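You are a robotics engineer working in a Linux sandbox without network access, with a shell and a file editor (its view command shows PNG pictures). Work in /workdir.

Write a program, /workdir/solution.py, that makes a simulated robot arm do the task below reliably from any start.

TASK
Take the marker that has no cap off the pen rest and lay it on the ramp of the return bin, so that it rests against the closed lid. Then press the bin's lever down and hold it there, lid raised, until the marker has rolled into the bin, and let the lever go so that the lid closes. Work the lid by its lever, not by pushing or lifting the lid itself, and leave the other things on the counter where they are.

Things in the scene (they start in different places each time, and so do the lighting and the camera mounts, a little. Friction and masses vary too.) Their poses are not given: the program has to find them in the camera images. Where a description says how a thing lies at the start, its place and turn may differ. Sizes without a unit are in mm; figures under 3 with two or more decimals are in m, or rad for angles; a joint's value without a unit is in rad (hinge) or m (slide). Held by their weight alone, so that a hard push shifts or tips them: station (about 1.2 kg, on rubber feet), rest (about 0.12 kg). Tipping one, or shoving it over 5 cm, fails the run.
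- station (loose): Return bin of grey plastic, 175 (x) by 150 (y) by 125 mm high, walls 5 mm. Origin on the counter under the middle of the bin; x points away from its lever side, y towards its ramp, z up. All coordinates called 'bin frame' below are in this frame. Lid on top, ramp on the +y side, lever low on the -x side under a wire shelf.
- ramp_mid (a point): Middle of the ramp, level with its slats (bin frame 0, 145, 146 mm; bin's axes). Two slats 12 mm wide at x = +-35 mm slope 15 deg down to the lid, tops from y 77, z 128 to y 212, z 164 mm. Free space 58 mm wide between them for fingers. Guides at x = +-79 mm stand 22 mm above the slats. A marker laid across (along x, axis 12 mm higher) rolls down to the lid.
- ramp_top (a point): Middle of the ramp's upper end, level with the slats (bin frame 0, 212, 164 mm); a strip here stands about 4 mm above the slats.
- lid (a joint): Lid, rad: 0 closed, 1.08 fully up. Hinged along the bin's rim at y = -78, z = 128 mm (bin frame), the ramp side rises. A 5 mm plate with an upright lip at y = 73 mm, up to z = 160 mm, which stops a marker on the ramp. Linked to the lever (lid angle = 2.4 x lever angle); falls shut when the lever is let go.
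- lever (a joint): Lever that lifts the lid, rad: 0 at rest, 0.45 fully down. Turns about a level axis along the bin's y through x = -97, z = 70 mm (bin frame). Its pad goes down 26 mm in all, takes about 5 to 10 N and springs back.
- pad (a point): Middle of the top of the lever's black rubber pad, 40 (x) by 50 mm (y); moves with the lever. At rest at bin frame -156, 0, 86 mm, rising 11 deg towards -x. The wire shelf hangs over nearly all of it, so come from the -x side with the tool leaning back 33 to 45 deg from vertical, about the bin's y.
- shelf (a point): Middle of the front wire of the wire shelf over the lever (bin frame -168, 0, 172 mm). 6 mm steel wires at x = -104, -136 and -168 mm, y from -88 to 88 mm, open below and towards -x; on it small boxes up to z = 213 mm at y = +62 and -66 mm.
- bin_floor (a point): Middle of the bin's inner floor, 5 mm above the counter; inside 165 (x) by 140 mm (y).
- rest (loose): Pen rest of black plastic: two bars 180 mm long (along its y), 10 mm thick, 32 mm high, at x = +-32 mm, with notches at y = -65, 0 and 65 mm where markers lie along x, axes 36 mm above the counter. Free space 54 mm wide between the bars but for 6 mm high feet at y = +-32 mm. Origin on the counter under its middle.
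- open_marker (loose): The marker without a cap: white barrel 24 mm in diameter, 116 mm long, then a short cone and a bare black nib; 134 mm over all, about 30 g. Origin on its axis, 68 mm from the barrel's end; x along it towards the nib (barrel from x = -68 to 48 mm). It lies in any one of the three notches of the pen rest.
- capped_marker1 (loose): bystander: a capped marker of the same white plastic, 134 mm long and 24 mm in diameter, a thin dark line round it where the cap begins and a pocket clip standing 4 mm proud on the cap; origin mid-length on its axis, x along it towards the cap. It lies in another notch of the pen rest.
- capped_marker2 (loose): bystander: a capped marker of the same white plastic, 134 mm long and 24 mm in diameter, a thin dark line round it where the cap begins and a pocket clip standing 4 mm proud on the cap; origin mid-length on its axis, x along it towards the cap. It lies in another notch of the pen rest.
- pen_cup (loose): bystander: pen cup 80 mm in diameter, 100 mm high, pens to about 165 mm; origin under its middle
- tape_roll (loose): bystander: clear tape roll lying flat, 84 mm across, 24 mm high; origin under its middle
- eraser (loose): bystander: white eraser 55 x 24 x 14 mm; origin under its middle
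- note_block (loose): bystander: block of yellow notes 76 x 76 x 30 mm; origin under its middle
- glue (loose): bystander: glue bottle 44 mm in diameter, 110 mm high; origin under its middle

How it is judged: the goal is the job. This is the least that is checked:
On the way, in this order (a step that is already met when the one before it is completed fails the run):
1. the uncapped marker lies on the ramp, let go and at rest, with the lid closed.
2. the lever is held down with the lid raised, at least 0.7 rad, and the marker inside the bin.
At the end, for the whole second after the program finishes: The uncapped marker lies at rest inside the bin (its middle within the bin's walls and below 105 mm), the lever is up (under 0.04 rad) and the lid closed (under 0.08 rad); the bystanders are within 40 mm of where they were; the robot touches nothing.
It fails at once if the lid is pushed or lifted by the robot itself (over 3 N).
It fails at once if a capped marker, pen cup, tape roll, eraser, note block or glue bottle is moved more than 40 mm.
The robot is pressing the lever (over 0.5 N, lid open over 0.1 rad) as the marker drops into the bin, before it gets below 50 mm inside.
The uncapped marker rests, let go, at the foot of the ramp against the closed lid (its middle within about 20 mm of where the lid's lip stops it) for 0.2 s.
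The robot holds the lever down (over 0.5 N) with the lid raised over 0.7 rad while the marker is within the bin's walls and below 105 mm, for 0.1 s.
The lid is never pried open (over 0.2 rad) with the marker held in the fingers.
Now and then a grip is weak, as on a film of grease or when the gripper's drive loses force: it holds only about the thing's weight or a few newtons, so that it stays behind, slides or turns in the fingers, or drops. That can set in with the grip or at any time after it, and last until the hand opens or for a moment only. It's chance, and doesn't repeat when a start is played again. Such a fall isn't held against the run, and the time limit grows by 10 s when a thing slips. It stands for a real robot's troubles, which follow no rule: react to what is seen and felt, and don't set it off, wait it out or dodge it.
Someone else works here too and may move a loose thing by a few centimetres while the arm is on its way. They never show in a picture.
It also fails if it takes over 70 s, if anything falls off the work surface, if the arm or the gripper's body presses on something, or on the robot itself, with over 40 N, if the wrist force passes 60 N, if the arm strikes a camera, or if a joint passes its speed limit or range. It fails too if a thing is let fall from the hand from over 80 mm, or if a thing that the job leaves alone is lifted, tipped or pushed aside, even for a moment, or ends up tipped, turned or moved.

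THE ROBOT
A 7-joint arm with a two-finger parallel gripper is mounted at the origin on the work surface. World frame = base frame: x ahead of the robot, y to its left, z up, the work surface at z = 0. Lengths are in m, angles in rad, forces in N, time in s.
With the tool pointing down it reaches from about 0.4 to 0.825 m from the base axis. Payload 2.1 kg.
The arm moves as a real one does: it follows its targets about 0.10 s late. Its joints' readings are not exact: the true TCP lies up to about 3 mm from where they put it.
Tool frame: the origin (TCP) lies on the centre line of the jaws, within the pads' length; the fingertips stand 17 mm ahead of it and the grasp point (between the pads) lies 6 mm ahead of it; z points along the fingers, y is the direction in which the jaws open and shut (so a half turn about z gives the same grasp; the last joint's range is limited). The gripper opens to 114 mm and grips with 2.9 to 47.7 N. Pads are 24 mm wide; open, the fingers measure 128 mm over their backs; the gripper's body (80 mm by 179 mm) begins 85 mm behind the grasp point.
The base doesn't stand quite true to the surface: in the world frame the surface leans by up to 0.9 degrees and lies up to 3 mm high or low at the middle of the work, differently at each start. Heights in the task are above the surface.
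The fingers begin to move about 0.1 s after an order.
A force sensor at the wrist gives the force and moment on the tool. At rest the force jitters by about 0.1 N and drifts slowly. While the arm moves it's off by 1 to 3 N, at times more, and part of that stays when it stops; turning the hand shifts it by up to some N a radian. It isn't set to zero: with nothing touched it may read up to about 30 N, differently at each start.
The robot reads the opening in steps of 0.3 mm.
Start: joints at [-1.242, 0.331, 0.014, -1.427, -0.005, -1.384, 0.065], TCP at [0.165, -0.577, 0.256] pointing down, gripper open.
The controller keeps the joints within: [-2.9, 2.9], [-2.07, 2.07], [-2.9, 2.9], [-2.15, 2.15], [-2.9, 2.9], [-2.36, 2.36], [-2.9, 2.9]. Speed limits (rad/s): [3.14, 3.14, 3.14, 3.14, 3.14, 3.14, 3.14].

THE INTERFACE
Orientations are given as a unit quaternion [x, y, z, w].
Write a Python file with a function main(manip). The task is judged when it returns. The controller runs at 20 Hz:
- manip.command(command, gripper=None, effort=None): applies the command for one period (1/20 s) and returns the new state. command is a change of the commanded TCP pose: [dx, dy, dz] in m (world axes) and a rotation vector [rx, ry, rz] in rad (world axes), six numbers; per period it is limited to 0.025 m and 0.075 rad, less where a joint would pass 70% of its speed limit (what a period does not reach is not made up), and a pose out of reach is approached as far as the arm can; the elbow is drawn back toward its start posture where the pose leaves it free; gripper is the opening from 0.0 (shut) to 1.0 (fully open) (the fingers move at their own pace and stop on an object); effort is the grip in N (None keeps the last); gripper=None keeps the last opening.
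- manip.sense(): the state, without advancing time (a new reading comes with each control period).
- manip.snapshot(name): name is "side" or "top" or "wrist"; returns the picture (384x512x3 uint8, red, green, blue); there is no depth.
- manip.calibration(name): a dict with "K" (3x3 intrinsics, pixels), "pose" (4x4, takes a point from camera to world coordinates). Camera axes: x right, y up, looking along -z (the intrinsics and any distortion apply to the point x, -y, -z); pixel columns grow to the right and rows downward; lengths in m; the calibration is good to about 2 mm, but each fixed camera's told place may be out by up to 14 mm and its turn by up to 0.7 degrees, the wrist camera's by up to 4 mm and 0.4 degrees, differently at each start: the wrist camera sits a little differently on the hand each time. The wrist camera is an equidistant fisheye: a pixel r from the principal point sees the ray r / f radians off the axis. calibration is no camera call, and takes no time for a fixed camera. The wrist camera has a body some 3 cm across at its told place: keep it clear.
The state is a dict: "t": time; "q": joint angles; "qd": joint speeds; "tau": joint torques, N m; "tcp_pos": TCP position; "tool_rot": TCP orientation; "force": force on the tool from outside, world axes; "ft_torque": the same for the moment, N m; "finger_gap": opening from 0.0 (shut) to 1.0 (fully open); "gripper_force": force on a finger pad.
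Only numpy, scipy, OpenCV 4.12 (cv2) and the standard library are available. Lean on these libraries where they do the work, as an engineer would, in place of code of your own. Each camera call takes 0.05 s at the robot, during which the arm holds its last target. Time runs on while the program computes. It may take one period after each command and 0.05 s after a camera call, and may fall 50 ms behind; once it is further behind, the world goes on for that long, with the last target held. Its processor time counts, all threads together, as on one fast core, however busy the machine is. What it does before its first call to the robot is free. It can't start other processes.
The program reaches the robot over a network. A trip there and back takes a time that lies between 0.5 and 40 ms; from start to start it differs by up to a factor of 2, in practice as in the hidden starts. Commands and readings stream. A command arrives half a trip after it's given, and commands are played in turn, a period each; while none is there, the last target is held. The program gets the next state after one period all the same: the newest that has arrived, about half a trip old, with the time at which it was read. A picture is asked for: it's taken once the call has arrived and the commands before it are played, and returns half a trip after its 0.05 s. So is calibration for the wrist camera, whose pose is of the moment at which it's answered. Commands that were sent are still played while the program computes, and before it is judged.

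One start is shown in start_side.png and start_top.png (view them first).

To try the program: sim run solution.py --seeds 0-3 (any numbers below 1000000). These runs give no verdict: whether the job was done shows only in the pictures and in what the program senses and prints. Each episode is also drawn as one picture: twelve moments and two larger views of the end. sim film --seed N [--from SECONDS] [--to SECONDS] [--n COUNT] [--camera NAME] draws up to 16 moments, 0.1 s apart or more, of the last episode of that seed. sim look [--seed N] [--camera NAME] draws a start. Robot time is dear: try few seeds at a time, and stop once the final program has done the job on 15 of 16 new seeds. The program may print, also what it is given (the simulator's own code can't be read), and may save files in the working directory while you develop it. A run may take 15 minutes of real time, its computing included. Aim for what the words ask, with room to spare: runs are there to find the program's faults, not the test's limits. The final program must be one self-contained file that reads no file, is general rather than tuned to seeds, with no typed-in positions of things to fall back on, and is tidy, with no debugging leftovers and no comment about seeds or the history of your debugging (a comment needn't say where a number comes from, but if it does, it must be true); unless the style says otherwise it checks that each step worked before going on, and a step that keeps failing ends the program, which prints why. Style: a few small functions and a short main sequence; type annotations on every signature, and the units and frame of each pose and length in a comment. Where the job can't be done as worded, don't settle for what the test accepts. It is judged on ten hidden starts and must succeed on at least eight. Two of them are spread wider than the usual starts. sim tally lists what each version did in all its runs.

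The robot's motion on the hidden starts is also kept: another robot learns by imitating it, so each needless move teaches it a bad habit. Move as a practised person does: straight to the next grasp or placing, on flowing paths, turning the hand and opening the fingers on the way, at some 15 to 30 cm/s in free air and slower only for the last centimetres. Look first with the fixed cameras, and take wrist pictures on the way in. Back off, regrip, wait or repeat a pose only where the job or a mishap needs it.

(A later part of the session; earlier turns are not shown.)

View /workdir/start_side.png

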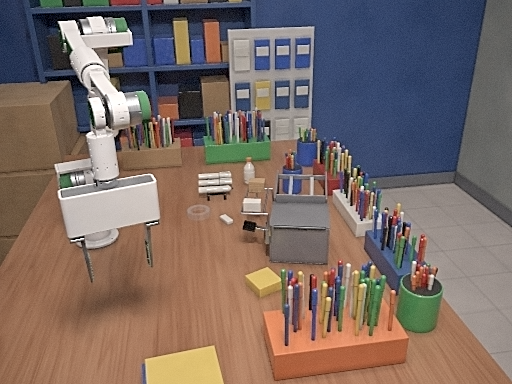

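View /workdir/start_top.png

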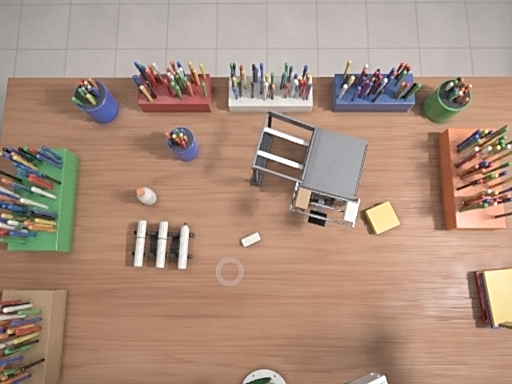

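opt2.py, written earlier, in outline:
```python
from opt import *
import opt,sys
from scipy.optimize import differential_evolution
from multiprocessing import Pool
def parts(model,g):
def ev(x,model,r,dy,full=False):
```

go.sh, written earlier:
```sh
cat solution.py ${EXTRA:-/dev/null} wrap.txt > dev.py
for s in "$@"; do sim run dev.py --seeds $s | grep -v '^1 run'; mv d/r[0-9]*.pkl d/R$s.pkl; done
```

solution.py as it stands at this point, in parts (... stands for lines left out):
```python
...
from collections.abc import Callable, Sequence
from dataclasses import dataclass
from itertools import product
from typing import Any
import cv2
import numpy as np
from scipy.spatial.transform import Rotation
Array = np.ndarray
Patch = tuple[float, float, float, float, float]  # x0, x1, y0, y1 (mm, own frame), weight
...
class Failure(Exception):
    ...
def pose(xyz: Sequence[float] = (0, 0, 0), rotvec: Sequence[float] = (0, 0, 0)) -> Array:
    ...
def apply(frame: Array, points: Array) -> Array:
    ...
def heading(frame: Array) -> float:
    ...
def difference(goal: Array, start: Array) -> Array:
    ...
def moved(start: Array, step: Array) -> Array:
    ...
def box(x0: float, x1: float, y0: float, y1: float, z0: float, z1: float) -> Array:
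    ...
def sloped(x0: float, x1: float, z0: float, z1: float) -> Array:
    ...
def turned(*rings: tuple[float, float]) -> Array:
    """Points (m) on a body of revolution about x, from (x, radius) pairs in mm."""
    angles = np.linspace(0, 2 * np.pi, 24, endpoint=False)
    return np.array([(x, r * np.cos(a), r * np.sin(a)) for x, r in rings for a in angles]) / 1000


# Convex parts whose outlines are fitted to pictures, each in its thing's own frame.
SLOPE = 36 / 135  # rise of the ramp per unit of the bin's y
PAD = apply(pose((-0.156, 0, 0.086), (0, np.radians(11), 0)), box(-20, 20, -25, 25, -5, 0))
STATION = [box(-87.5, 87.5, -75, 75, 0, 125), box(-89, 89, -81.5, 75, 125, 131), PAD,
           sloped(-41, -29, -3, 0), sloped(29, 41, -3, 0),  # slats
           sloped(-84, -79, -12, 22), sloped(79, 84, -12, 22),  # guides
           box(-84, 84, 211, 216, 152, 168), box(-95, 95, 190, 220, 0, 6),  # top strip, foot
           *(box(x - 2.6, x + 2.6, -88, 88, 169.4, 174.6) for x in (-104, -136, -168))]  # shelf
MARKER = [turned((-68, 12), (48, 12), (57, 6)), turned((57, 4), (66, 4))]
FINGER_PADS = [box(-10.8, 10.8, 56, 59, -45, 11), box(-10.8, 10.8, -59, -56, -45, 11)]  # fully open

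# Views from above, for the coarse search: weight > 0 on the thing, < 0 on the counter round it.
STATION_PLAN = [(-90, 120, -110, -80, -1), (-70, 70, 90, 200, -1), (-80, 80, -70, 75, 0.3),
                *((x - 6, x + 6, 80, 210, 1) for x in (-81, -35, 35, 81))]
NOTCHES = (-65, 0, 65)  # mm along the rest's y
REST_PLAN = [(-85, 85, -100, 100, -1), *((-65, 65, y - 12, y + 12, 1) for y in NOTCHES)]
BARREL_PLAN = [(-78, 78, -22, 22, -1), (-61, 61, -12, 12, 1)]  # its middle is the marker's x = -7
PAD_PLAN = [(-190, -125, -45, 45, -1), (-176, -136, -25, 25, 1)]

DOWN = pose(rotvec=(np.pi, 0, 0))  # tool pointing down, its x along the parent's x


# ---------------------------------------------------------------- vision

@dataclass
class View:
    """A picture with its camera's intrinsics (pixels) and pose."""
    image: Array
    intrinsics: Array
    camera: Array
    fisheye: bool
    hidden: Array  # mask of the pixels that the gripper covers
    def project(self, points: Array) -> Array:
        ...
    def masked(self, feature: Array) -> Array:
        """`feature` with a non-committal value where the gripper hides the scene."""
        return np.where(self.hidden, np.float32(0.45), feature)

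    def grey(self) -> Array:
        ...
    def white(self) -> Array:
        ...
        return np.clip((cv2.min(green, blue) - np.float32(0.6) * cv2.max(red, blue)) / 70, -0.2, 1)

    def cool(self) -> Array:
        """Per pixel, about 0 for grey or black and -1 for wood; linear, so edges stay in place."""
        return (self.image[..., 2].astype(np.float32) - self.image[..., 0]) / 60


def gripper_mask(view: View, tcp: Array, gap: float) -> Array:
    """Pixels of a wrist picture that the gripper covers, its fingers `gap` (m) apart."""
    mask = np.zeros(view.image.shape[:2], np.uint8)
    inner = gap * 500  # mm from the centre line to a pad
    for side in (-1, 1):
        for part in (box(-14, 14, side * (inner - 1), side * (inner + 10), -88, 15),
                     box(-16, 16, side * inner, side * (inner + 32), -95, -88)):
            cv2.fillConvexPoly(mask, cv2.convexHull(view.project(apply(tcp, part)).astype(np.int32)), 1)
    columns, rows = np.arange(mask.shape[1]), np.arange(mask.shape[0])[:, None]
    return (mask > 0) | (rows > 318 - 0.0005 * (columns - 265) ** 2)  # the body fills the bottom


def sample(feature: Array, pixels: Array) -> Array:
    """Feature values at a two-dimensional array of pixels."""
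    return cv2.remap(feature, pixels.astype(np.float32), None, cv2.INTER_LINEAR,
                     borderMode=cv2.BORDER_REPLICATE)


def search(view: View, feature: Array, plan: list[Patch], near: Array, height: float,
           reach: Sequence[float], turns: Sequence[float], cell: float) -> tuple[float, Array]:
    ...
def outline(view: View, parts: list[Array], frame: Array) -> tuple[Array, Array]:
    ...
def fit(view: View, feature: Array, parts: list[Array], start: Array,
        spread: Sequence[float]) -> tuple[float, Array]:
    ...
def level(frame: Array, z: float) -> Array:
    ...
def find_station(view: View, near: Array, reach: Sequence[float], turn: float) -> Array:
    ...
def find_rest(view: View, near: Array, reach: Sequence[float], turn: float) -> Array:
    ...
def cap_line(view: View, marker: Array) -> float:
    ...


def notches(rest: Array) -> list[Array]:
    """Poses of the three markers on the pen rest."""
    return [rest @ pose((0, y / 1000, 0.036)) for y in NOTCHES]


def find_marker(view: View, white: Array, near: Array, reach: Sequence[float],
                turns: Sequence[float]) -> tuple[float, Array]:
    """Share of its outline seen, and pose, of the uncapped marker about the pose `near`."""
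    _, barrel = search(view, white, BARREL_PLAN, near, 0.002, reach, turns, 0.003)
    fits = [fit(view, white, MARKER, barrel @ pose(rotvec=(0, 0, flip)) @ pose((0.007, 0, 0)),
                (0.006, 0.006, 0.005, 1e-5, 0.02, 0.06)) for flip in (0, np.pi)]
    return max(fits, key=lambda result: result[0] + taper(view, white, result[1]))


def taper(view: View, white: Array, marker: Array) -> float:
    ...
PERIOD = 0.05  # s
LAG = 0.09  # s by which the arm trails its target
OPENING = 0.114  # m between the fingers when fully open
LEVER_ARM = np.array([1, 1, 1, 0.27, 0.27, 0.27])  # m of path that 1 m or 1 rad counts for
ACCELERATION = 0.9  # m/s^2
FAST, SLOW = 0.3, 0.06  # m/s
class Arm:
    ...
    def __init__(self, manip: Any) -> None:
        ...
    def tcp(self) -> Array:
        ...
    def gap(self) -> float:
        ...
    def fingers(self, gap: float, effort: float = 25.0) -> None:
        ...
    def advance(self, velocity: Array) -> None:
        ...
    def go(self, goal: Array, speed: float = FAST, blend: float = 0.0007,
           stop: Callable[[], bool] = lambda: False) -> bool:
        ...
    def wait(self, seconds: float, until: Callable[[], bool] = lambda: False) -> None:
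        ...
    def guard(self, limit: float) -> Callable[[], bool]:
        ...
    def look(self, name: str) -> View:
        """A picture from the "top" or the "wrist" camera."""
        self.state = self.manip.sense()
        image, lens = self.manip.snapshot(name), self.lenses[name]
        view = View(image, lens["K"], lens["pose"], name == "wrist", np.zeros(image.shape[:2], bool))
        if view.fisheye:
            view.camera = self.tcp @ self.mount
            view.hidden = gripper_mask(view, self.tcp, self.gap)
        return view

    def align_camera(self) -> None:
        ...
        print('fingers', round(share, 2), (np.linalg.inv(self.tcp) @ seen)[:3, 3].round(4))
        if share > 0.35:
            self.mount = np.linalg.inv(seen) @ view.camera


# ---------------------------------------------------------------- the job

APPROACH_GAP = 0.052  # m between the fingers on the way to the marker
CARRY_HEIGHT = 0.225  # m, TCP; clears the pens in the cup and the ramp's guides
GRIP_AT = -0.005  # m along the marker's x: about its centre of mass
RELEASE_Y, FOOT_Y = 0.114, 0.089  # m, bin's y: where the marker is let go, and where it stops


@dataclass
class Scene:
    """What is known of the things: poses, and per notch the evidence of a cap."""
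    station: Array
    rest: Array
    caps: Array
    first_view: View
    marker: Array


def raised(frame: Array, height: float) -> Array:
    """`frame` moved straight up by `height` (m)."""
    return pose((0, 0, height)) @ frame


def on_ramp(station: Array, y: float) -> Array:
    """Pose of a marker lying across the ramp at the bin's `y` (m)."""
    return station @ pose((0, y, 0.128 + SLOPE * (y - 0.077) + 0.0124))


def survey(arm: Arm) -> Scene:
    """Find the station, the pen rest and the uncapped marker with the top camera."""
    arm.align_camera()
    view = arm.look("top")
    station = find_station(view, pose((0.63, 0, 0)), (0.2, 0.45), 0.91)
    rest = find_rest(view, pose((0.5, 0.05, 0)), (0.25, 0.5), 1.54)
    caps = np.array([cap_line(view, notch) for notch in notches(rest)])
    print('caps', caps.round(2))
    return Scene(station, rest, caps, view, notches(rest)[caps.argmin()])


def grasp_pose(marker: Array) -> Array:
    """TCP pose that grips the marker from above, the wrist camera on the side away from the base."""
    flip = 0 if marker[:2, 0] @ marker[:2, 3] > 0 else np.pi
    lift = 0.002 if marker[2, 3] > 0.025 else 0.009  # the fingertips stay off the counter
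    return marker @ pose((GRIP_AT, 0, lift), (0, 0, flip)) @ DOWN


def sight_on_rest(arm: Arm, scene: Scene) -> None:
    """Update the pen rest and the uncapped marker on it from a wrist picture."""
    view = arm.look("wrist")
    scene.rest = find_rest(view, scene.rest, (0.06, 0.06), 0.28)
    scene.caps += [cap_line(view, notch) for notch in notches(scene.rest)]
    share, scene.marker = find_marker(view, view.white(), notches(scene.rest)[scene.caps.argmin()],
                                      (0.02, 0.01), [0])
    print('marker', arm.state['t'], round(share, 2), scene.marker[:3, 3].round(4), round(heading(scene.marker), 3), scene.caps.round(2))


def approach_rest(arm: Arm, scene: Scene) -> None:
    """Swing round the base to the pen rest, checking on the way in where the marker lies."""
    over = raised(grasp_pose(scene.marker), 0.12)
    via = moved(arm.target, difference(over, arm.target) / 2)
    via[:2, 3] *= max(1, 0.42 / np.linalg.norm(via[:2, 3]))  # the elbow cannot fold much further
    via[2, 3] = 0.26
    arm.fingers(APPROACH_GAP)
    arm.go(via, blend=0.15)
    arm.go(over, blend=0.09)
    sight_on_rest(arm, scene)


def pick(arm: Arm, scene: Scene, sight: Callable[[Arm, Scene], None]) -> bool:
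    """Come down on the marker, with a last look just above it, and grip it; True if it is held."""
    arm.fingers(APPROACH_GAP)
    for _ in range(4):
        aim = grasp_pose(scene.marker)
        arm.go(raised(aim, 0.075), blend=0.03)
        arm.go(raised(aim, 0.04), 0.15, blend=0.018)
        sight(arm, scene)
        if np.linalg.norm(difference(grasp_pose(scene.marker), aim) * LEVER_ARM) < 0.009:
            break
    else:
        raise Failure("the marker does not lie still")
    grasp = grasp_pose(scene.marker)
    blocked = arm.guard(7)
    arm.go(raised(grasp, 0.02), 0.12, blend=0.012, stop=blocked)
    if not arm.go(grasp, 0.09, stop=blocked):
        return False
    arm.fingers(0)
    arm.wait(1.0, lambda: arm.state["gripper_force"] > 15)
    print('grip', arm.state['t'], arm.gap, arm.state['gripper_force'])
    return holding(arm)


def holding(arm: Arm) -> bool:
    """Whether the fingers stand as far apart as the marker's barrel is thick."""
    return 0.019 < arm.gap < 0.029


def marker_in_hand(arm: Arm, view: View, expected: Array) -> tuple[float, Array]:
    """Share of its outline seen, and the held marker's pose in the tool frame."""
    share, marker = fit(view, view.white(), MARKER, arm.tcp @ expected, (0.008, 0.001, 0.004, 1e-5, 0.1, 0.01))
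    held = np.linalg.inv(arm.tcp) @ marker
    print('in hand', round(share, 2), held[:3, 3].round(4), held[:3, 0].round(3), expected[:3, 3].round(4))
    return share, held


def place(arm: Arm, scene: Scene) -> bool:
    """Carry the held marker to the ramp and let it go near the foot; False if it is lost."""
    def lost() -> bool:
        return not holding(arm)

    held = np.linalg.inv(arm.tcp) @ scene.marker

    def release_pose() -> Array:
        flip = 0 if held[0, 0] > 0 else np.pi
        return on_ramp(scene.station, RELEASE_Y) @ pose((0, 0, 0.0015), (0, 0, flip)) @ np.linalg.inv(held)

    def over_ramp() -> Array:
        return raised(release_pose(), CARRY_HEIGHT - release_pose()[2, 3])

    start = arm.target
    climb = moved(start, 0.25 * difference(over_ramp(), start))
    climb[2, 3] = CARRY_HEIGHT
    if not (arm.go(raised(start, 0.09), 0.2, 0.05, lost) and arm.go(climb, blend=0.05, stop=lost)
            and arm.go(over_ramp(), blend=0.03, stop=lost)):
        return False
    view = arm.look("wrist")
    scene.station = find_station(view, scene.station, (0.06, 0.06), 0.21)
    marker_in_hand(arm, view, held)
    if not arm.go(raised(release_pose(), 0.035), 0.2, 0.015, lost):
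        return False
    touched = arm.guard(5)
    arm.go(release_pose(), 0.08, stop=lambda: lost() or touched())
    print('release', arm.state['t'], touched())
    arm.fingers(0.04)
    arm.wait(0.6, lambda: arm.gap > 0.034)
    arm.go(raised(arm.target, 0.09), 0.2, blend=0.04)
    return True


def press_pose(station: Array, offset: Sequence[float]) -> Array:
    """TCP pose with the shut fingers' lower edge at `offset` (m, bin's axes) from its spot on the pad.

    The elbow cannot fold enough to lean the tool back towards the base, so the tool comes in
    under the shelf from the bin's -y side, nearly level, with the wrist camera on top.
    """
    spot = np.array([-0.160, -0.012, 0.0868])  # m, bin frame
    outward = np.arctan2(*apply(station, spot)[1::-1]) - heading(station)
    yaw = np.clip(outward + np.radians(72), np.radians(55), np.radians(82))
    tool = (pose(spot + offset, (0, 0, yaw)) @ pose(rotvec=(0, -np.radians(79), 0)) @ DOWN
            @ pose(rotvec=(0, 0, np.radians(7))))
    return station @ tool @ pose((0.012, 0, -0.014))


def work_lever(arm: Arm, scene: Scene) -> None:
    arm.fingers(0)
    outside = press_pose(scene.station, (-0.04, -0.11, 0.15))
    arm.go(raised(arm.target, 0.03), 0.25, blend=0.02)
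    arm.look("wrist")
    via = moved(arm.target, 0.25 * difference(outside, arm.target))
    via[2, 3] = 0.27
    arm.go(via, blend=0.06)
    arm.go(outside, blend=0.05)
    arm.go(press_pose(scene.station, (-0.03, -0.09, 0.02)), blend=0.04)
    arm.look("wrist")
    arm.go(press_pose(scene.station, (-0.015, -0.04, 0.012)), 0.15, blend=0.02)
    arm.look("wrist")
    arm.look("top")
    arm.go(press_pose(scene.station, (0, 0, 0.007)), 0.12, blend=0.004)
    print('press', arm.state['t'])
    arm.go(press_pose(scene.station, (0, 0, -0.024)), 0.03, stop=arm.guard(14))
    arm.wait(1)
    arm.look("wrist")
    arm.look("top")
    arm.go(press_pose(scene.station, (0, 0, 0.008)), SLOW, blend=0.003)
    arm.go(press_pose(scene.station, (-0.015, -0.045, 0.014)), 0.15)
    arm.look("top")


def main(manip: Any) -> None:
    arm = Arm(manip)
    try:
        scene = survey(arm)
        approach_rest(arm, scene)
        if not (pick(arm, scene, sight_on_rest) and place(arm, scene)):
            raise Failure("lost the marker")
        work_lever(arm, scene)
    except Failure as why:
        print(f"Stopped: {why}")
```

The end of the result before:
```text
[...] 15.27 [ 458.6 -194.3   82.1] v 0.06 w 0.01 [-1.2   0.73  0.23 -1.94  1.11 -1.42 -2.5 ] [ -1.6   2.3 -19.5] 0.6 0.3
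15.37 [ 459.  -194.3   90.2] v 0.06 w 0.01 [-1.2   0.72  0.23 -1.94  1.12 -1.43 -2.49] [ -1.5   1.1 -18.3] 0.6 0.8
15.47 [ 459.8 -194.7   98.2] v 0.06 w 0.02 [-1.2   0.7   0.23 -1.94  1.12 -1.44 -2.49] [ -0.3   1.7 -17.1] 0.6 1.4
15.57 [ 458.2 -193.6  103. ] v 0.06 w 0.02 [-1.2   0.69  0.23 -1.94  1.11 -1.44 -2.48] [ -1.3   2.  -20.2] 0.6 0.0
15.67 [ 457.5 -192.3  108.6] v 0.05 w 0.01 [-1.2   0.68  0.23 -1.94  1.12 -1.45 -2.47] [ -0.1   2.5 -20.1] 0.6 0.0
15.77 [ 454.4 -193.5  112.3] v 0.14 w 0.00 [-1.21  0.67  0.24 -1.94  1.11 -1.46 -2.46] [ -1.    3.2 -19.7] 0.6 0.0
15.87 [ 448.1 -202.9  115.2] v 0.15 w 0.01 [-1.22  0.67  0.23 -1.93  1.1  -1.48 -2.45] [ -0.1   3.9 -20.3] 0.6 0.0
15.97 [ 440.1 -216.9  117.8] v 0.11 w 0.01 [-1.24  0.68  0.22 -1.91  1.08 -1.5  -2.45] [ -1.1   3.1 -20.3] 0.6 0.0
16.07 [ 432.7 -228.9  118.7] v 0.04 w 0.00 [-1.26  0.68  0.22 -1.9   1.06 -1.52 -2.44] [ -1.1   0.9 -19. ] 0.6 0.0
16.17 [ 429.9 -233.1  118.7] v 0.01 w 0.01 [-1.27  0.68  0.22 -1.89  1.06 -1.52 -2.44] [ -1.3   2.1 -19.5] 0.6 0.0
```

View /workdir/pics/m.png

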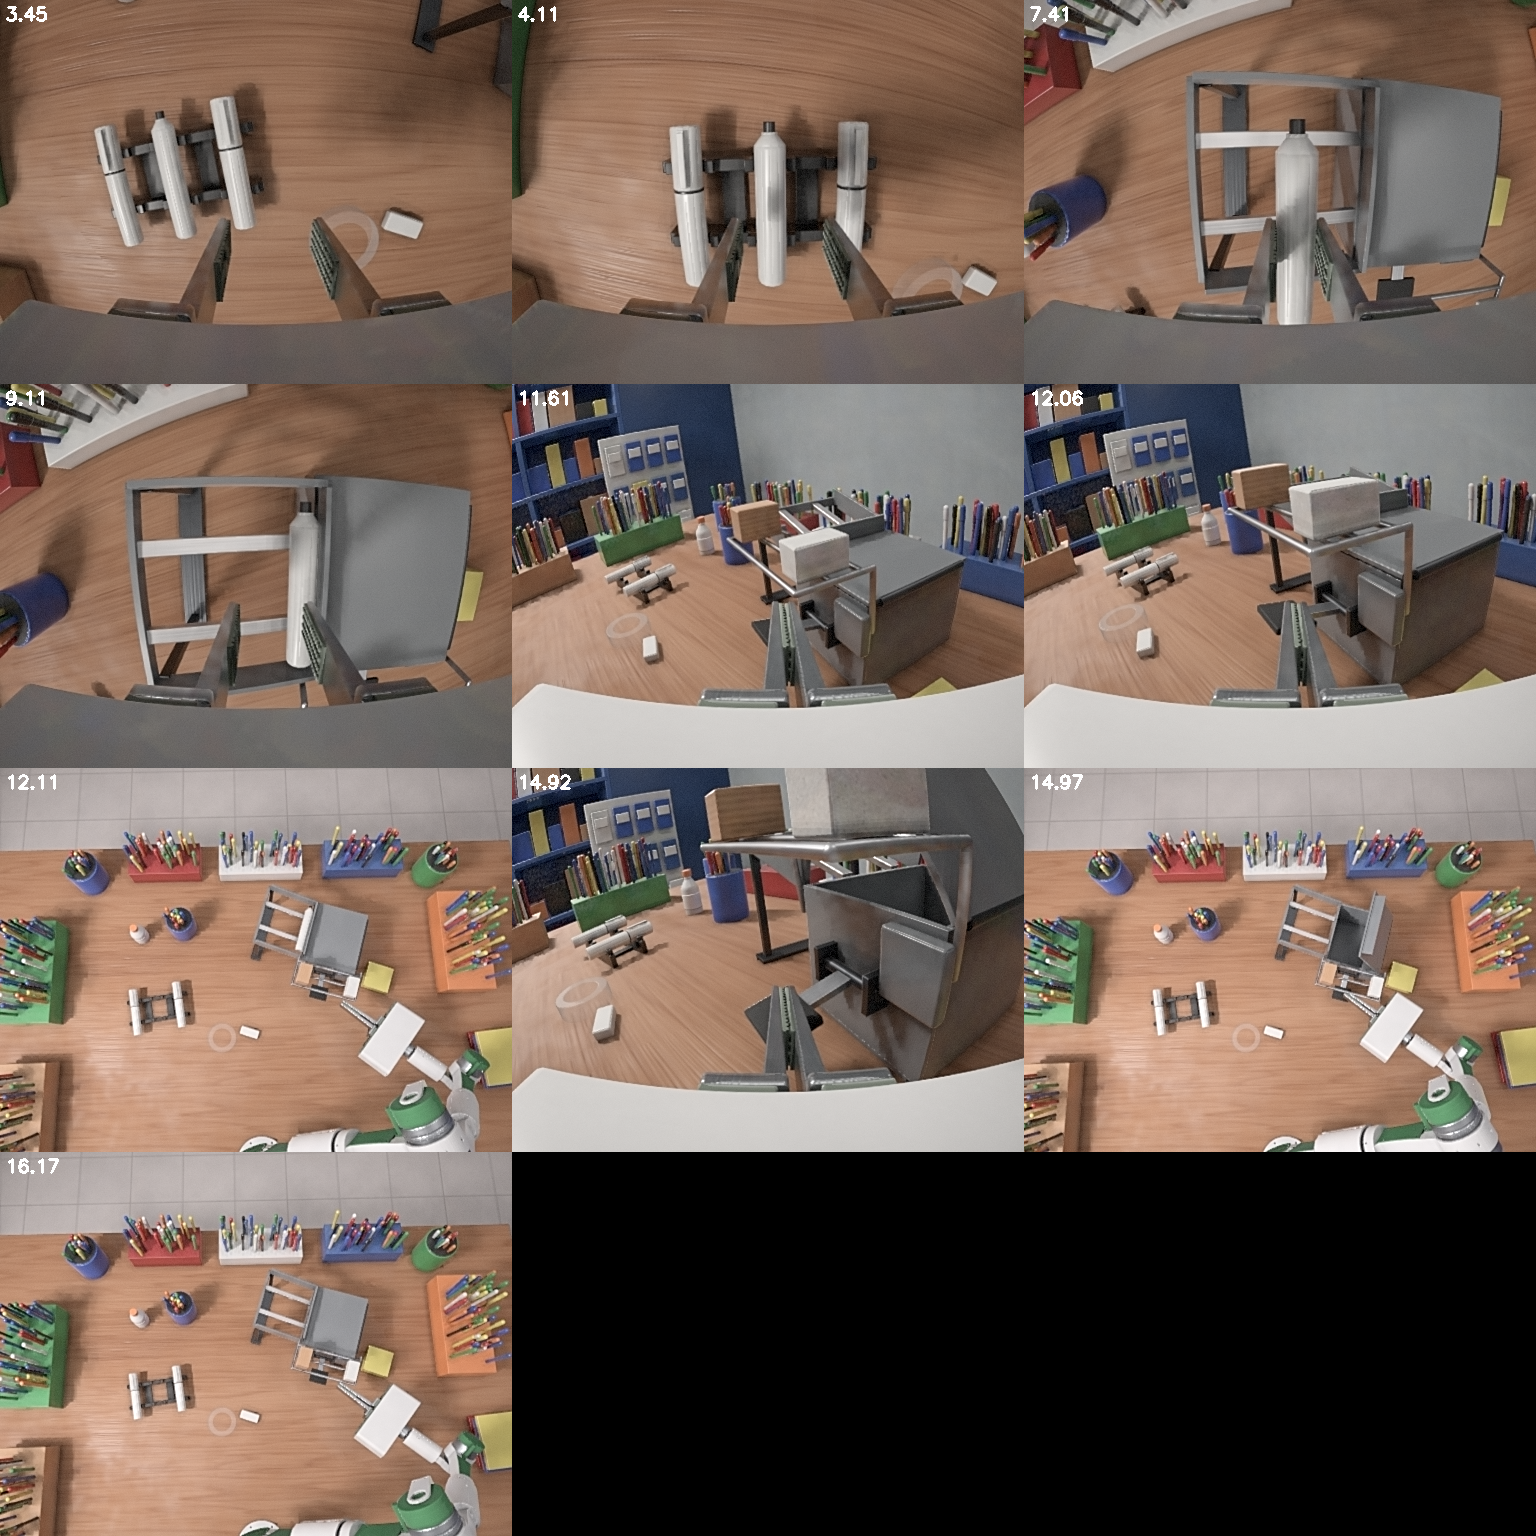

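```bash
cd /workdir; python3 - <<'E'
s=open('solution.py').read()
a=s.index('def gripper_mask'); b=s.index('def sample(')
s=s[:a]+'''def hide(view: View, parts: list[Array], frame: Array) -> None:
    """Mark the pixels that these convex parts cover as hidden."""
    for part in parts:
        hull = cv2.convexHull(view.project(apply(frame, part)).astype(np.int32))
        cv2.fillConvexPoly(view.hidden.view(np.uint8), hull, 1)


def hide_gripper(view: View, tcp: Array, gap: float) -> None:
    """Mark what the gripper covers in a wrist picture, its fingers `gap` (m) apart."""
    inner = gap * 500  # mm from the centre line to a pad
    for side in (-1, 1):
        hide(view, [box(-14, 14, side * (inner - 1), side * (inner + 10), -88, 15),
                    box(-16, 16, side * inner, side * (inner + 32), -95, -88)], tcp)
    rows, columns = np.ogrid[:view.hidden.shape[0], :view.hidden.shape[1]]
    view.hidden |= rows > 318 - 0.0005 * (columns - 265) ** 2  # the body fills the picture's foot


'''+s[b:]
s=s.replace("view.hidden = gripper_mask(view, self.tcp, self.gap)","hide_gripper(view, self.tcp, self.gap)")
s=s.replace("# mask of the pixels that the gripper covers","# mask of the pixels to ignore")
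s=s.replace("where the gripper hides the scene","at the hidden pixels")
s=s.replace('''STATION = [box(-87.5''','''SLATS = [sloped(-41, -29, -3, 0), sloped(29, 41, -3, 0)]
STATION = [box(-87.5''').replace(''' PAD,
           sloped(-41, -29, -3, 0), sloped(29, 41, -3, 0),  # slats
''',''' PAD, *SLATS,
''')
s=s.replace('''PAD_PLAN = [(-190, -125, -45, 45, -1), (-176, -136, -25, 25, 1)]
''','')
s=s.replace('''def find_marker(view: View, white: Array, near: Array, reach: Sequence[float],
                turns: Sequence[float]) -> tuple[float, Array]:
    """Share of its outline seen, and pose, of the uncapped marker about the pose `near`."""
    _, barrel''','''def find_marker(view: View, near: Array, reach: Sequence[float], turns: Sequence[float],
                tilt: float) -> tuple[float, Array]:
    """Share of its outline seen, and pose, of the uncapped marker about the pose `near`.

    It is sought within `reach` (m) at the `turns` (rad), and may slope by about `tilt` (rad).
    """
    white = view.white()
    _, barrel''').replace("(0.006, 0.006, 0.005, 1e-5, 0.02, 0.06))","(0.006, 0.006, 0.005 + 0.05 * tilt, 1e-5, tilt, 0.06))")
s=s[:s.index('APPROACH_GAP =')]+'''APPROACH_GAP = 0.052  # m between the fingers on the way to the marker
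CARRY_HEIGHT = 0.225  # m, TCP; clears the pens in the cup and the ramp's guides
GRIP_AT = -0.005  # m along the marker's x: about its centre of mass
RELEASE_Y, FOOT_Y = 0.114, 0.088  # m, bin's y: where the marker is let go, and where it stops
STROKE = 0.024  # m the pad is pressed down: most of its travel, short of the end stop
ALL_TURNS = np.arange(0, np.pi, 0.13)  # rad


@dataclass
class Scene:
    """What is known of the things on the counter."""
    station: Array  # pose
    rest: Array  # pose
    marker: Array  # pose of the uncapped one
    caps: Array  # per notch, the evidence that its marker has a cap
    first_view: View  # the top camera's picture at the start
    first_station: Array  # the station's pose as that picture gave it
    strayed: bool = False  # whether the marker has left its notch by a mishap


def raised(frame: Array, height: float) -> Array:
    """`frame` moved straight up by `height` (m)."""
    return pose((0, 0, height)) @ frame


def at_height(frame: Array, z: float) -> Array:
    """`frame` moved straight up or down to the height `z` (m)."""
    return raised(frame, z - frame[2, 3])


def distance(a: Array, b: Array) -> float:
    """Length (m) of the move between two poses, its turn included."""
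    return float(np.linalg.norm(difference(a, b) * LEVER_ARM))


def on_ramp(station: Array, y: float) -> Array:
    """Pose of a marker lying across the ramp at the bin's `y` (m)."""
    return station @ pose((0, y, 0.128 + SLOPE * (y - 0.077) + 0.0124))


def survey(arm: Arm) -> Scene:
    """Search the reachable counter with the top camera for the station, the rest and the marker."""
    view = arm.look("top")
    station = find_station(view, pose((0.63, 0, 0)), (0.2, 0.45), 0.91)
    rest = find_rest(view, pose((0.5, 0.05, 0)), (0.25, 0.5), 1.54)
    caps = np.array([cap_line(view, notch) for notch in notches(rest)])
    print('caps', caps.round(2))
    return Scene(station, rest, notches(rest)[caps.argmin()], caps, view, station)


def sight_marker(arm: Arm, scene: Scene) -> bool:
    """Update the marker's pose from a wrist picture; False if it is not about where it was."""
    view = arm.look("wrist")
    if scene.strayed:
        hide_lookalikes(view, scene)
        near = level(scene.marker, scene.marker[2, 3])
        share, marker = find_marker(view, near, (0.04, 0.06), np.linspace(-0.5, 0.5, 9), 0.1)
    else:
        scene.rest = find_rest(view, scene.rest, (0.06, 0.06), 0.28)
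        scene.caps += [cap_line(view, notch) for notch in notches(scene.rest)]
        share, marker = find_marker(view, notches(scene.rest)[scene.caps.argmin()], (0.025, 0.01), [0], 0.02)
    print('marker', arm.state['t'], round(share, 2), marker[:3, 3].round(4), round(heading(marker), 3), marker[2, 0].round(3), scene.caps.round(2))
    if share > 0.35:
        scene.marker = marker
    return share > 0.35


def hide_lookalikes(view: View, scene: Scene) -> None:
    """Leave the capped markers and the ramp's pale slats out of the search for the marker."""
    hide(view, SLATS, scene.station)
    for index in scene.caps.argsort()[1:]:
        hide(view, [box(-72, 72, -13, 13, -5, 12)], notches(scene.rest)[index])


def grasp_pose(marker: Array) -> Array:
    """TCP pose that grips the marker from above, the wrist camera on the side away from the base."""
    flip = 0 if marker[:2, 0] @ marker[:2, 3] > 0 else np.pi
    lift = 0.002 if 0.028 < marker[2, 3] < 0.045 else 0.010  # only the rest has room under it
    return marker @ pose((GRIP_AT, 0, lift), (0, 0, flip)) @ DOWN


def approach_rest(arm: Arm, scene: Scene) -> None:
    """Swing round the base to the pen rest, checking on the way in where the marker lies."""
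    over = raised(grasp_pose(scene.marker), 0.12)
    via = moved(arm.target, difference(over, arm.target) / 2)
    via[:2, 3] *= max(1, 0.44 / np.linalg.norm(via[:2, 3]))  # the elbow cannot fold much further
    arm.fingers(APPROACH_GAP)
    arm.go(at_height(via, 0.27), blend=0.12)
    arm.go(over, blend=0.09)
    sight_marker(arm, scene)


def holding(arm: Arm) -> bool:
    """Whether the fingers stand as far apart as the marker's barrel is thick."""
    return 0.019 < arm.gap < 0.029


def pick(arm: Arm, scene: Scene) -> bool:
    """Come down on the marker, with a last look just above it, and grip it; True if it is held."""
    for _ in range(4):
        aim = grasp_pose(scene.marker)
        arm.go(raised(aim, 0.075), blend=0.03)
        arm.go(raised(aim, 0.04), 0.15, blend=0.018)
        if not sight_marker(arm, scene):
            return False
        if distance(grasp_pose(scene.marker), aim) < 0.009:
            break
    else:
        return False
    grasp, blocked = grasp_pose(scene.marker), arm.guard(7)
    if not (arm.go(raised(grasp, 0.02), 0.12, 0.012, blocked) and arm.go(grasp, 0.09, stop=blocked)):
        return False
    arm.fingers(0)
    arm.wait(0.7, lambda: arm.state["gripper_force"] > 15)
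    print('grip', arm.state['t'], arm.gap, arm.state['gripper_force'])
    return holding(arm)


def release_pose(station: Array, held: Array) -> Array:
    """TCP pose that lays the marker (`held`: its pose in the tool frame) just above the slats."""
    flip = 0 if held[0, 0] > 0 else np.pi
    return on_ramp(station, RELEASE_Y) @ pose((0, 0, 0.0015), (0, 0, flip)) @ np.linalg.inv(held)


def place(arm: Arm, scene: Scene) -> bool:
    """Carry the held marker to the ramp and let it go near the foot; False if it is lost."""
    def lost() -> bool:
        return not holding(arm)

    start, held = arm.target, np.linalg.inv(arm.tcp) @ scene.marker
    over = at_height(release_pose(scene.station, held), CARRY_HEIGHT)
    climb = at_height(moved(start, 0.25 * difference(over, start)), CARRY_HEIGHT)
    if not (arm.go(raised(start, 0.09), 0.2, 0.05, lost) and arm.go(climb, blend=0.05, stop=lost)
            and arm.go(over, blend=0.03, stop=lost)):
        return False
    view = arm.look("wrist")
    scene.station = find_station(view, scene.station, (0.06, 0.06), 0.21)
    share, seen = fit(view, view.white(), MARKER, arm.tcp @ held, (0.008, 0.001, 0.004, 1e-5, 0.1, 0.01))
    print('in hand', round(share, 2), (np.linalg.inv(arm.tcp) @ seen)[:3, [3, 0]].T.round(4).tolist(), held[:3, 3].round(4))
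    release = release_pose(scene.station, held)
    if not arm.go(raised(release, 0.04), 0.2, 0.015, lost):
        return False
    touched = arm.guard(5)
    arm.go(release, 0.08, stop=lambda: lost() or touched())
    print('release', arm.state['t'], touched(), lost())
    arm.fingers(0.04)
    arm.wait(0.6, lambda: arm.gap > 0.034)
    arm.go(raised(arm.target, 0.11), 0.2, blend=0.035)
    return True


def at_foot(scene: Scene) -> bool:
    """Whether the marker, as last seen, lies across the ramp against the lid."""
    offset = np.linalg.inv(on_ramp(scene.station, FOOT_Y)) @ scene.marker
    print('foot', offset[:3, 3].round(4), offset[:3, 0].round(3))
    return bool(np.all(np.abs(offset[:3, 3]) < (0.022, 0.01, 0.012)) and abs(offset[0, 0]) > 0.98)


def rolled_to_lid(arm: Arm, scene: Scene) -> bool:
    """Check from above that the marker has rolled down to the lid, giving it time if it is slow."""
    for _ in range(3):
        view = arm.look("wrist")
        share, scene.marker = find_marker(view, on_ramp(scene.station, FOOT_Y + 0.01), (0.015, 0.025), [0], 0.02)
        print('rolled', arm.state['t'], round(share, 2))
        if share > 0.25 and at_foot(scene):
            return True
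        arm.wait(0.4)
    return False


def spot_stray(arm: Arm, scene: Scene) -> bool:
    """Search a wrist picture for the marker on the counter, on the rest and on the station."""
    view = arm.look("wrist")
    hide_lookalikes(view, scene)
    places = [(level(arm.tcp, 0.012), (0.22, 0.28)), (raised(scene.rest, 0.038), (0.06, 0.11)),
              (on_ramp(scene.station, FOOT_Y), (0.07, 0.15))]
    found = [find_marker(view, near, reach, ALL_TURNS, 0.1) for near, reach in places]
    print('stray', arm.state['t'], [(round(s, 2), round(taper(view, view.white(), m), 2), m[:3, 3].round(3)) for s, m in found])
    share, marker = max(found, key=lambda result: result[0])
    if share > 0.45:
        scene.marker = marker
    return share > 0.45


def recover(arm: Arm, scene: Scene) -> None:
    """After a mishap: rise, find the marker again and move over it."""
    scene.strayed = True
    arm.fingers(APPROACH_GAP)
    arm.wait(0.3)
    arm.go(at_height(arm.target, max(arm.target[2, 3], 0.16)), blend=0.005)
    arm.wait(0.5)
    if not spot_stray(arm, scene):
        arm.go(at_height(arm.target, 0.27), blend=0.03)
        arm.go(scene.station @ pose((-0.17, -0.22, 0.27)) @ DOWN, blend=0.005)  # out of the top view
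        view = arm.look("top")
        appeared = np.maximum(view.white() - scene.first_view.white().clip(0), 0)
        score, marker = search(view, appeared, BARREL_PLAN, pose((0.5, 0.1, 0)), 0.012, (0.3, 0.45), ALL_TURNS, 0.005)
        print('top stray', score, marker[:3, 3])
        arm.go(at_height(grasp_pose(marker), 0.27), blend=0.005)
        if not spot_stray(arm, scene):
            raise Failure("the marker slipped away and is not to be seen")
    if not at_foot(scene):
        over = grasp_pose(scene.marker)
        if np.linalg.norm(over[:2, 3] - arm.target[:2, 3]) > 0.05:
            arm.go(at_height(arm.target, CARRY_HEIGHT), blend=0.03)
            arm.go(at_height(over, CARRY_HEIGHT + 0.02), blend=0.02)
        sight_marker(arm, scene)


def lay_on_ramp(arm: Arm, scene: Scene) -> None:
    """Bring the marker to rest against the lid, picking it up again after a slip."""
    for _ in range(4):
        if pick(arm, scene) and place(arm, scene) and rolled_to_lid(arm, scene):
            return
        print('mishap', arm.state['t'], arm.gap)
        recover(arm, scene)
        if at_foot(scene):
            return
    raise Failure("the marker did not reach the foot of the ramp in four tries")


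def press_pose(station: Array, offset: Sequence[float]) -> Array:
    """TCP pose with the shut fingers' lower edge at `offset` (m, bin's axes) from its spot on the pad.

    The elbow cannot fold enough to lean the tool back towards the base, so the tool comes in
    under the shelf from the bin's -y side, nearly level, with the wrist camera on top.
    """
    spot = np.array([-0.160, -0.011, 0.088])  # m, bin frame
    outward = np.arctan2(*apply(station, spot)[1::-1]) - heading(station)
    yaw = np.clip(outward + np.radians(70), np.radians(55), np.radians(80))
    tool = pose(spot + offset, (0, 0, yaw)) @ pose(rotvec=(0, -np.radians(79), 0)) @ DOWN
    return station @ tool @ pose((0.012, 0, -0.014))


def sight_station(arm: Arm, scene: Scene) -> tuple[View, Array]:
    """From beside the lever, update the station's pose in case it has been moved.

    Returns the top camera's picture and the station's pose as that picture gives it.
    """
    top = arm.look("top")
    seen = find_station(top, scene.station, (0.08, 0.08), 0.28)
    arm.advance(arm.velocity * 0.8)
    view = arm.look("wrist")
    guesses = [scene.station]
    if distance(seen, scene.first_station) > 0.005:
        guesses.append(scene.station @ np.linalg.inv(scene.first_station) @ seen)
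    fits = [fit(view, view.cool(), STATION, guess, (0.003, 0.003, 0.001, 0.002, 0.002, 0.015)) for guess in guesses]
    print('side', [(round(s, 2), difference(f, g).round(4)) for (s, f), g in zip(fits, guesses)])
    scene.station = max(fits, key=lambda result: result[0])[1]
    return top, seen


def whiteness(view: View, marker: Array) -> float:
    """How white the picture is where the middle of a marker at this pose would be."""
    x, y = np.meshgrid(np.linspace(-0.02, 0.02, 9), np.linspace(-0.003, 0.006, 4))
    return float(sample(view.white(), view.project(apply(marker, np.dstack([x, y, 0 * x + 0.005])))).mean())


def approach_lever(arm: Arm, scene: Scene) -> None:
    """Cross over the bin and come down beside the shelf, turning the hand level on the way."""
    outside = press_pose(scene.station, (-0.045, -0.11, 0.15))
    arm.fingers(0)
    arm.go(at_height(moved(arm.target, 0.25 * difference(outside, arm.target)), 0.28), blend=0.06)
    arm.go(outside, blend=0.06)


def work_lever(arm: Arm, scene: Scene) -> bool:
    """Hold the lever down until the marker has left the ramp, then let go; True if it has left."""
    arm.go(press_pose(scene.station, (-0.03, -0.085, 0.02)), blend=0.03)
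    before, seen = sight_station(arm, scene)
    foot = on_ramp(seen, FOOT_Y)
    arm.go(press_pose(scene.station, (-0.015, -0.04, 0.012)), 0.15, blend=0.02)
    arm.go(press_pose(scene.station, (0, 0, 0.007)), 0.12, blend=0.003)
    gone = False
    if not arm.go(press_pose(scene.station, (0, 0, -0.01)), 0.035, stop=arm.guard(2.5)):
        print('contact', arm.state['t'], difference(arm.tcp, press_pose(scene.station, (0, 0, 0))).round(4))
        bottom = at_height(press_pose(scene.station, (0, 0, 0)), arm.tcp[2, 3] - STROKE)
        arm.go(bottom, 0.04, stop=arm.guard(11))
        for _ in range(5):
            arm.wait(0.5)
            now = whiteness(arm.look("top"), foot)
            print('white', arm.state['t'], whiteness(before, foot), now, arm.tcp[2, 3] - bottom[2, 3])
            gone = now < 0.6 * whiteness(before, foot)
            if gone:
                break
    arm.go(press_pose(scene.station, (0, 0, 0.01)), SLOW, blend=0.004)
    arm.go(press_pose(scene.station, (-0.015, -0.045, 0.016)), 0.15, blend=0.002)
    arm.wait(0.2)
    after = arm.look("top")
    x, y = np.meshgrid(np.linspace(-0.05, 0.05, 12), np.linspace(0, 0.06, 8))
    lid = after.project(apply(seen, np.dstack([x, y, 0 * x + 0.131])))
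    print('lid', sample(before.image, lid).mean(), sample(after.image, lid).mean(), whiteness(after, foot))
    return gone


def main(manip: Any) -> None:
    arm = Arm(manip)
    try:
        arm.align_camera()
        scene = survey(arm)
        approach_rest(arm, scene)
        lay_on_ramp(arm, scene)
        approach_lever(arm, scene)
        if not any(work_lever(arm, scene) for _ in range(3)):
            raise Failure("the marker did not roll into the bin in three presses")
        print("The marker is in the bin and the lid is closed.")
    except Failure as why:
        print(f"Stopped: {why}")
'''
open('solution.py','w').write(s)
E
cat >> wrap.txt <<'E'
_ss = sight_station
def sight_station(arm, scene):
    r=_ss(arm, scene); np.save('d/st.npy', scene.station); return r
E
sed -i 's/mv d\/r\[0-9\]\*.pkl d\/R$s.pkl;/mv d\/r[0-9]*.pkl d\/R$s.pkl; mv d\/st.npy d\/st$s.npy 2>\/dev\/null;/' go.sh
cat > clr.py <<'E'
from opt2 import *
import pickle
from solution import pose
for sd in sys.argv[1:]:
    try: S=np.load(f'd/st{sd}.npy')
    except: continue
    L,I=pickle.load(open(f'd/R{sd}.pkl','rb')); out=[]
    for s,a in L:
        T=np.linalg.inv(S)@pose(s['tcp_pos'],Rot.from_quat(s['tool_rot']).as_rotvec()); p=T[:3,3]*1e3;R=T[:3,:3]; l=(OBS-p)@R; g=s['finger_gap']*57; row=[s['t']]
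        for m in (0,1):
            P=parts(m,g)+[((-12,-g-8,-10),(12,g+8,17))]
            row.append(min(np.linalg.norm(np.maximum(np.maximum(np.array(lo)-l,l-hi),0),axis=1).min() for lo,hi in P))
        row.append((np.array(list(itertools.product(*zip(*parts(0,g)[0]))))@R.T+p)[:,2].min())
        q=s['q']; Rr=np.eye(3);w=np.array([0,0,.2136])
        for j in range(6):
            Rr=Rr@(ry if j%2 else rz)(SG[j]*q[j])
            if j in (1,3): w=w+Rr@OFF[j]
        row+=[q[3],q[6],w[2],*w[:2],*Rr[:,1]]; out.append(row)
    o=np.array(out); k=o[:,1].argmin(); j=o[:,6].argmin()
    print(sd,'box %.0f at %.1f vis %.0f bodyz %.0f q4 %.2f q7 %.2f'%(o[k,1],o[k,0],o[:,2].min(),o[:,3].min(),o[:,4].min(),o[:,5].min()),'wrist',o[j,6:], 'early',o[o[:,0]<5,2].min().round())
E
bash go.sh 1 2 3 4; python3 clr.py 1 2 3 4
```

```text
seed 1: ran (16.66 s)
  peaks (forces smoothed over 0.04 s; joint_speed as a share of its limit): {'wrist_N': 8.4, 'joint_speed': 0.59}
  printed:
    fingers 0.68 [-0.0015 -0.0025 -0.0005]
    station 0.89 0.54 [ 0.6849 -0.0366 -0.    ] 0.034
    rest 0.76 [0.48  0.378] 0.0
    caps [0.18 0.01 0.25]
    rest 0.69 [0.488 0.362] 0.0
    marker 3.6 0.68 [0.4909 0.3629 0.0347] -0.015 -0.0 [0.78 0.02 0.89]
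    rest 0.59 [0.492 0.362] 0.0
    marker 4.25 0.67 [0.4909 0.3609 0.0365] -0.019 0.001 [1.34 0.03 1.52]
    grip 5.3583 0.02354701426809935 24.99997079372406
    station 0.61 0.49 [ 0.6971 -0.0533  0.0012] 0.039
    in hand 0.48 [[0.008, -0.0005, 0.0023], [0.9984, 0.0004, -0.0571]] [ 0.0058 -0.0004  0.0013]
    release 8.2083 False False
    rolled 8.9583 0.53
    foot [ 0.0019 -0.0017  0.0002] [1.    0.006 0.002]
    station 0.79 0.47 [ 0.6847 -0.0371 -0.    ] 0.033
    side [(np.float32(0.12), array([-0.0027, -0.0044, -0.0012, -0.0002, -0.0007,  0.0102]))]
    contact 12.8083 [ 0.001  -0.0005 -0.0001  0.0089  0.0014 -0.0024]
    white 13.9583 0.9999380111694336 0.07496577501296997 -0.0019705732559208294
    lid 152.19097222222223 153.85069444444446 0.08212289214134216
    The marker is in the bin and the lid is closed.
seed 1 drawn, picture: /workdir/pics/film_16_1.png
seed 2: ran (16.47 s, 0.12 s of it while the program computed)
  peaks (forces smoothed over 0.04 s; joint_speed as a share of its limit): {'wrist_N': 8.59, 'joint_speed': 0.62}; upsets: ['station was moved 19 mm at 7.7 s']
  printed:
    fingers 0.84 [-0.0028  0.0004  0.0005]
    station 0.81 0.5 [ 0.6505 -0.16    0.    ] -0.273
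    rest 0.74 [0.476 0.346] -0.21
    caps [0.03 0.13 0.16]
    rest 0.71 [0.456 0.346] -0.21
    marker 3.3167 0.74 [0.4479 0.2812 0.0345] -0.207 0.001 [0.03 0.62 0.58]
    rest 0.74 [0.456 0.346] -0.21
    marker 3.9667 0.74 [0.4482 0.2779 0.0374] -0.214 0.001 [0.04 1.22 1.15]
    grip 5.075 0.02354701426809935 24.99890774488449
    station 0.56 0.45 [ 0.6367 -0.1613  0.001 ] -0.262
    in hand 0.42 [[0.0059, -0.0001, 0.0006], [0.9998, 0.0016, -0.0195]] [ 0.0053 -0.0004  0.0021]
    release 7.825 True False
    rolled 8.575 0.54
    foot [ 0.0021 -0.0047  0.0016] [ 0.999  0.052 -0.001]
    station 0.75 0.43 [ 0.6675 -0.1694  0.    ] -0.27
    side [(np.float32(0.05), array([-0.0005, -0.002 , -0.0005, -0.0004,  0.0001,  0.0031])), (np.float32(0.08), array([-0.0033, -0.0014, -0.0009, -0.0004, -0.0002,  0.003 ]))]
    contact 12.625 [ 0.0002 -0.001  -0.0025  0.008   0.0001 -0.0036]
    white 13.775 1.0 0.07156796008348465 -0.0023270459679920474
    lid 128.53125 130.00347222222223 0.0736149400472641
    The marker is in the bin and the lid is closed.
seed 2 drawn, picture: /workdir/pics/film_17_2.png
seed 3: ran (16.8 s, 0.08 s of it while the program computed)
  peaks (forces smoothed over 0.04 s; joint_speed as a share of its limit): {'wrist_N': 8.05, 'joint_speed': 0.61}; upsets: ['station was moved 25 mm at 6.7 s']
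  printed:
    fingers 0.75 [ 0.0003 -0.     -0.0011]
    station 0.82 0.45 [ 0.6698 -0.1619  0.    ] -0.097
    rest 0.61 [0.472 0.326] -0.14
    caps [0.02 0.19 0.19]
    rest 0.7 [0.466 0.339] -0.14
    marker 3.2833 0.71 [0.4625 0.2711 0.0352] -0.152 0.0 [0.04 0.71 0.52]
    rest 0.69 [0.466 0.339] -0.14
    marker 3.9417 0.75 [0.4624 0.2723 0.0341] -0.154 0.002 [0.05 1.26 1.06]
    grip 5.0917 0.02354701426809935 24.999956488609314
    station 0.55 0.42 [ 0.654  -0.1289  0.0014] -0.084
    in hand 0.43 [[0.006, -0.0001, 0.0014], [0.9999, 0.001, -0.0145]] [0.0057 0.     0.0019]
    release 8.1917 False False
    rolled 8.9417 0.52
    foot [ 0.0005 -0.0019 -0.0005] [ 1.    -0.003  0.002]
    station 0.74 0.4 [ 0.6574 -0.14    0.    ] -0.093
    side [(np.float32(0.08), array([-0.0041, -0.0046, -0.0011, -0.0004, -0.0007,  0.0077])), (np.float32(0.02), array([ 0.0031, -0.0004,  0.0004,  0.0001,  0.0004, -0.0039]))]
    contact 12.8917 [ 0.0006 -0.001  -0.0039  0.0103  0.0015 -0.0045]
    white 14.0417 1.0 0.18571887910366058 -0.002363487719704571
    lid 154.11458333333334 157.53472222222223 0.19799970090389252
    The marker is in the bin and the lid is closed.
seed 3 drawn, picture: /workdir/pics/film_18_3.png
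seed 4: ran (16.6 s, 0.08 s of it while the program computed)
  peaks (forces smoothed over 0.04 s; joint_speed as a share of its limit): {'wrist_N': 9.07, 'joint_speed': 0.6}
  printed:
    fingers 0.53 [0.0011 0.0004 0.001 ]
    station 0.84 0.53 [ 0.627 -0.245 -0.   ] -0.284
    rest 0.73 [0.424 0.21 ] -0.14
    caps [0.15 0.17 0.02]
    rest 0.67 [0.428 0.209] -0.14
    marker 3.2917 0.75 [0.4411 0.2763 0.0349] -0.146 0.0 [0.69 0.77 0.03]
    rest 0.6 [0.428 0.209] -0.14
    marker 3.9417 0.72 [0.4425 0.2744 0.0369] -0.143 0.001 [1.34 1.43 0.05]
    grip 5.0417 0.02354701426809935 24.99986082315445
    station 0.62 0.46 [ 0.6417 -0.2453  0.0033] -0.261
    in hand 0.44 [[0.0076, -0.0007, 0.0005], [1.0, 0.0023, -0.0026]] [ 0.0061 -0.0011  0.001 ]
    release 8.2417 False False
    rolled 8.9917 0.53
    foot [ 0.0014 -0.0018  0.0006] [1.    0.021 0.   ]
    station 0.8 0.5 [ 0.6278 -0.245  -0.    ] -0.28
    side [(np.float32(0.15), array([-0.0018, -0.0021, -0.0007, -0.0004, -0.0004,  0.0059]))]
    contact 12.8 [ 0.0006 -0.0013  0.0012  0.0065 -0.0015 -0.0026]
    white 13.95 0.9979607462882996 0.1145864874124527 -0.0014895225982370641
    lid 139.81944444444446 149.71180555555554 0.12006586045026779
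    The marker is in the bin and the lid is closed.
seed 4 drawn, picture: /workdir/pics/film_19_4.png
1 box 7 at 12.5 vis 14 bodyz 52 q4 -1.97 q7 -2.59 wrist [ 0.159  0.409 -0.377  0.798 -0.309  0.517] early 87.0
2 box 5 at 14.6 vis 13 bodyz 49 q4 -2.02 q7 -2.66 wrist [ 0.153  0.327 -0.423  0.767 -0.443  0.464] early 88.0
3 box 8 at 14.8 vis 9 bodyz 48 q4 -2.02 q7 -2.66 wrist [ 0.152  0.328 -0.416  0.777 -0.435  0.456] early 71.0
4 box 7 at 12.6 vis 12 bodyz 53 q4 -2.05 q7 -2.61 wrist [ 0.163  0.277 -0.472  0.685 -0.527  0.504] early 96.0
```

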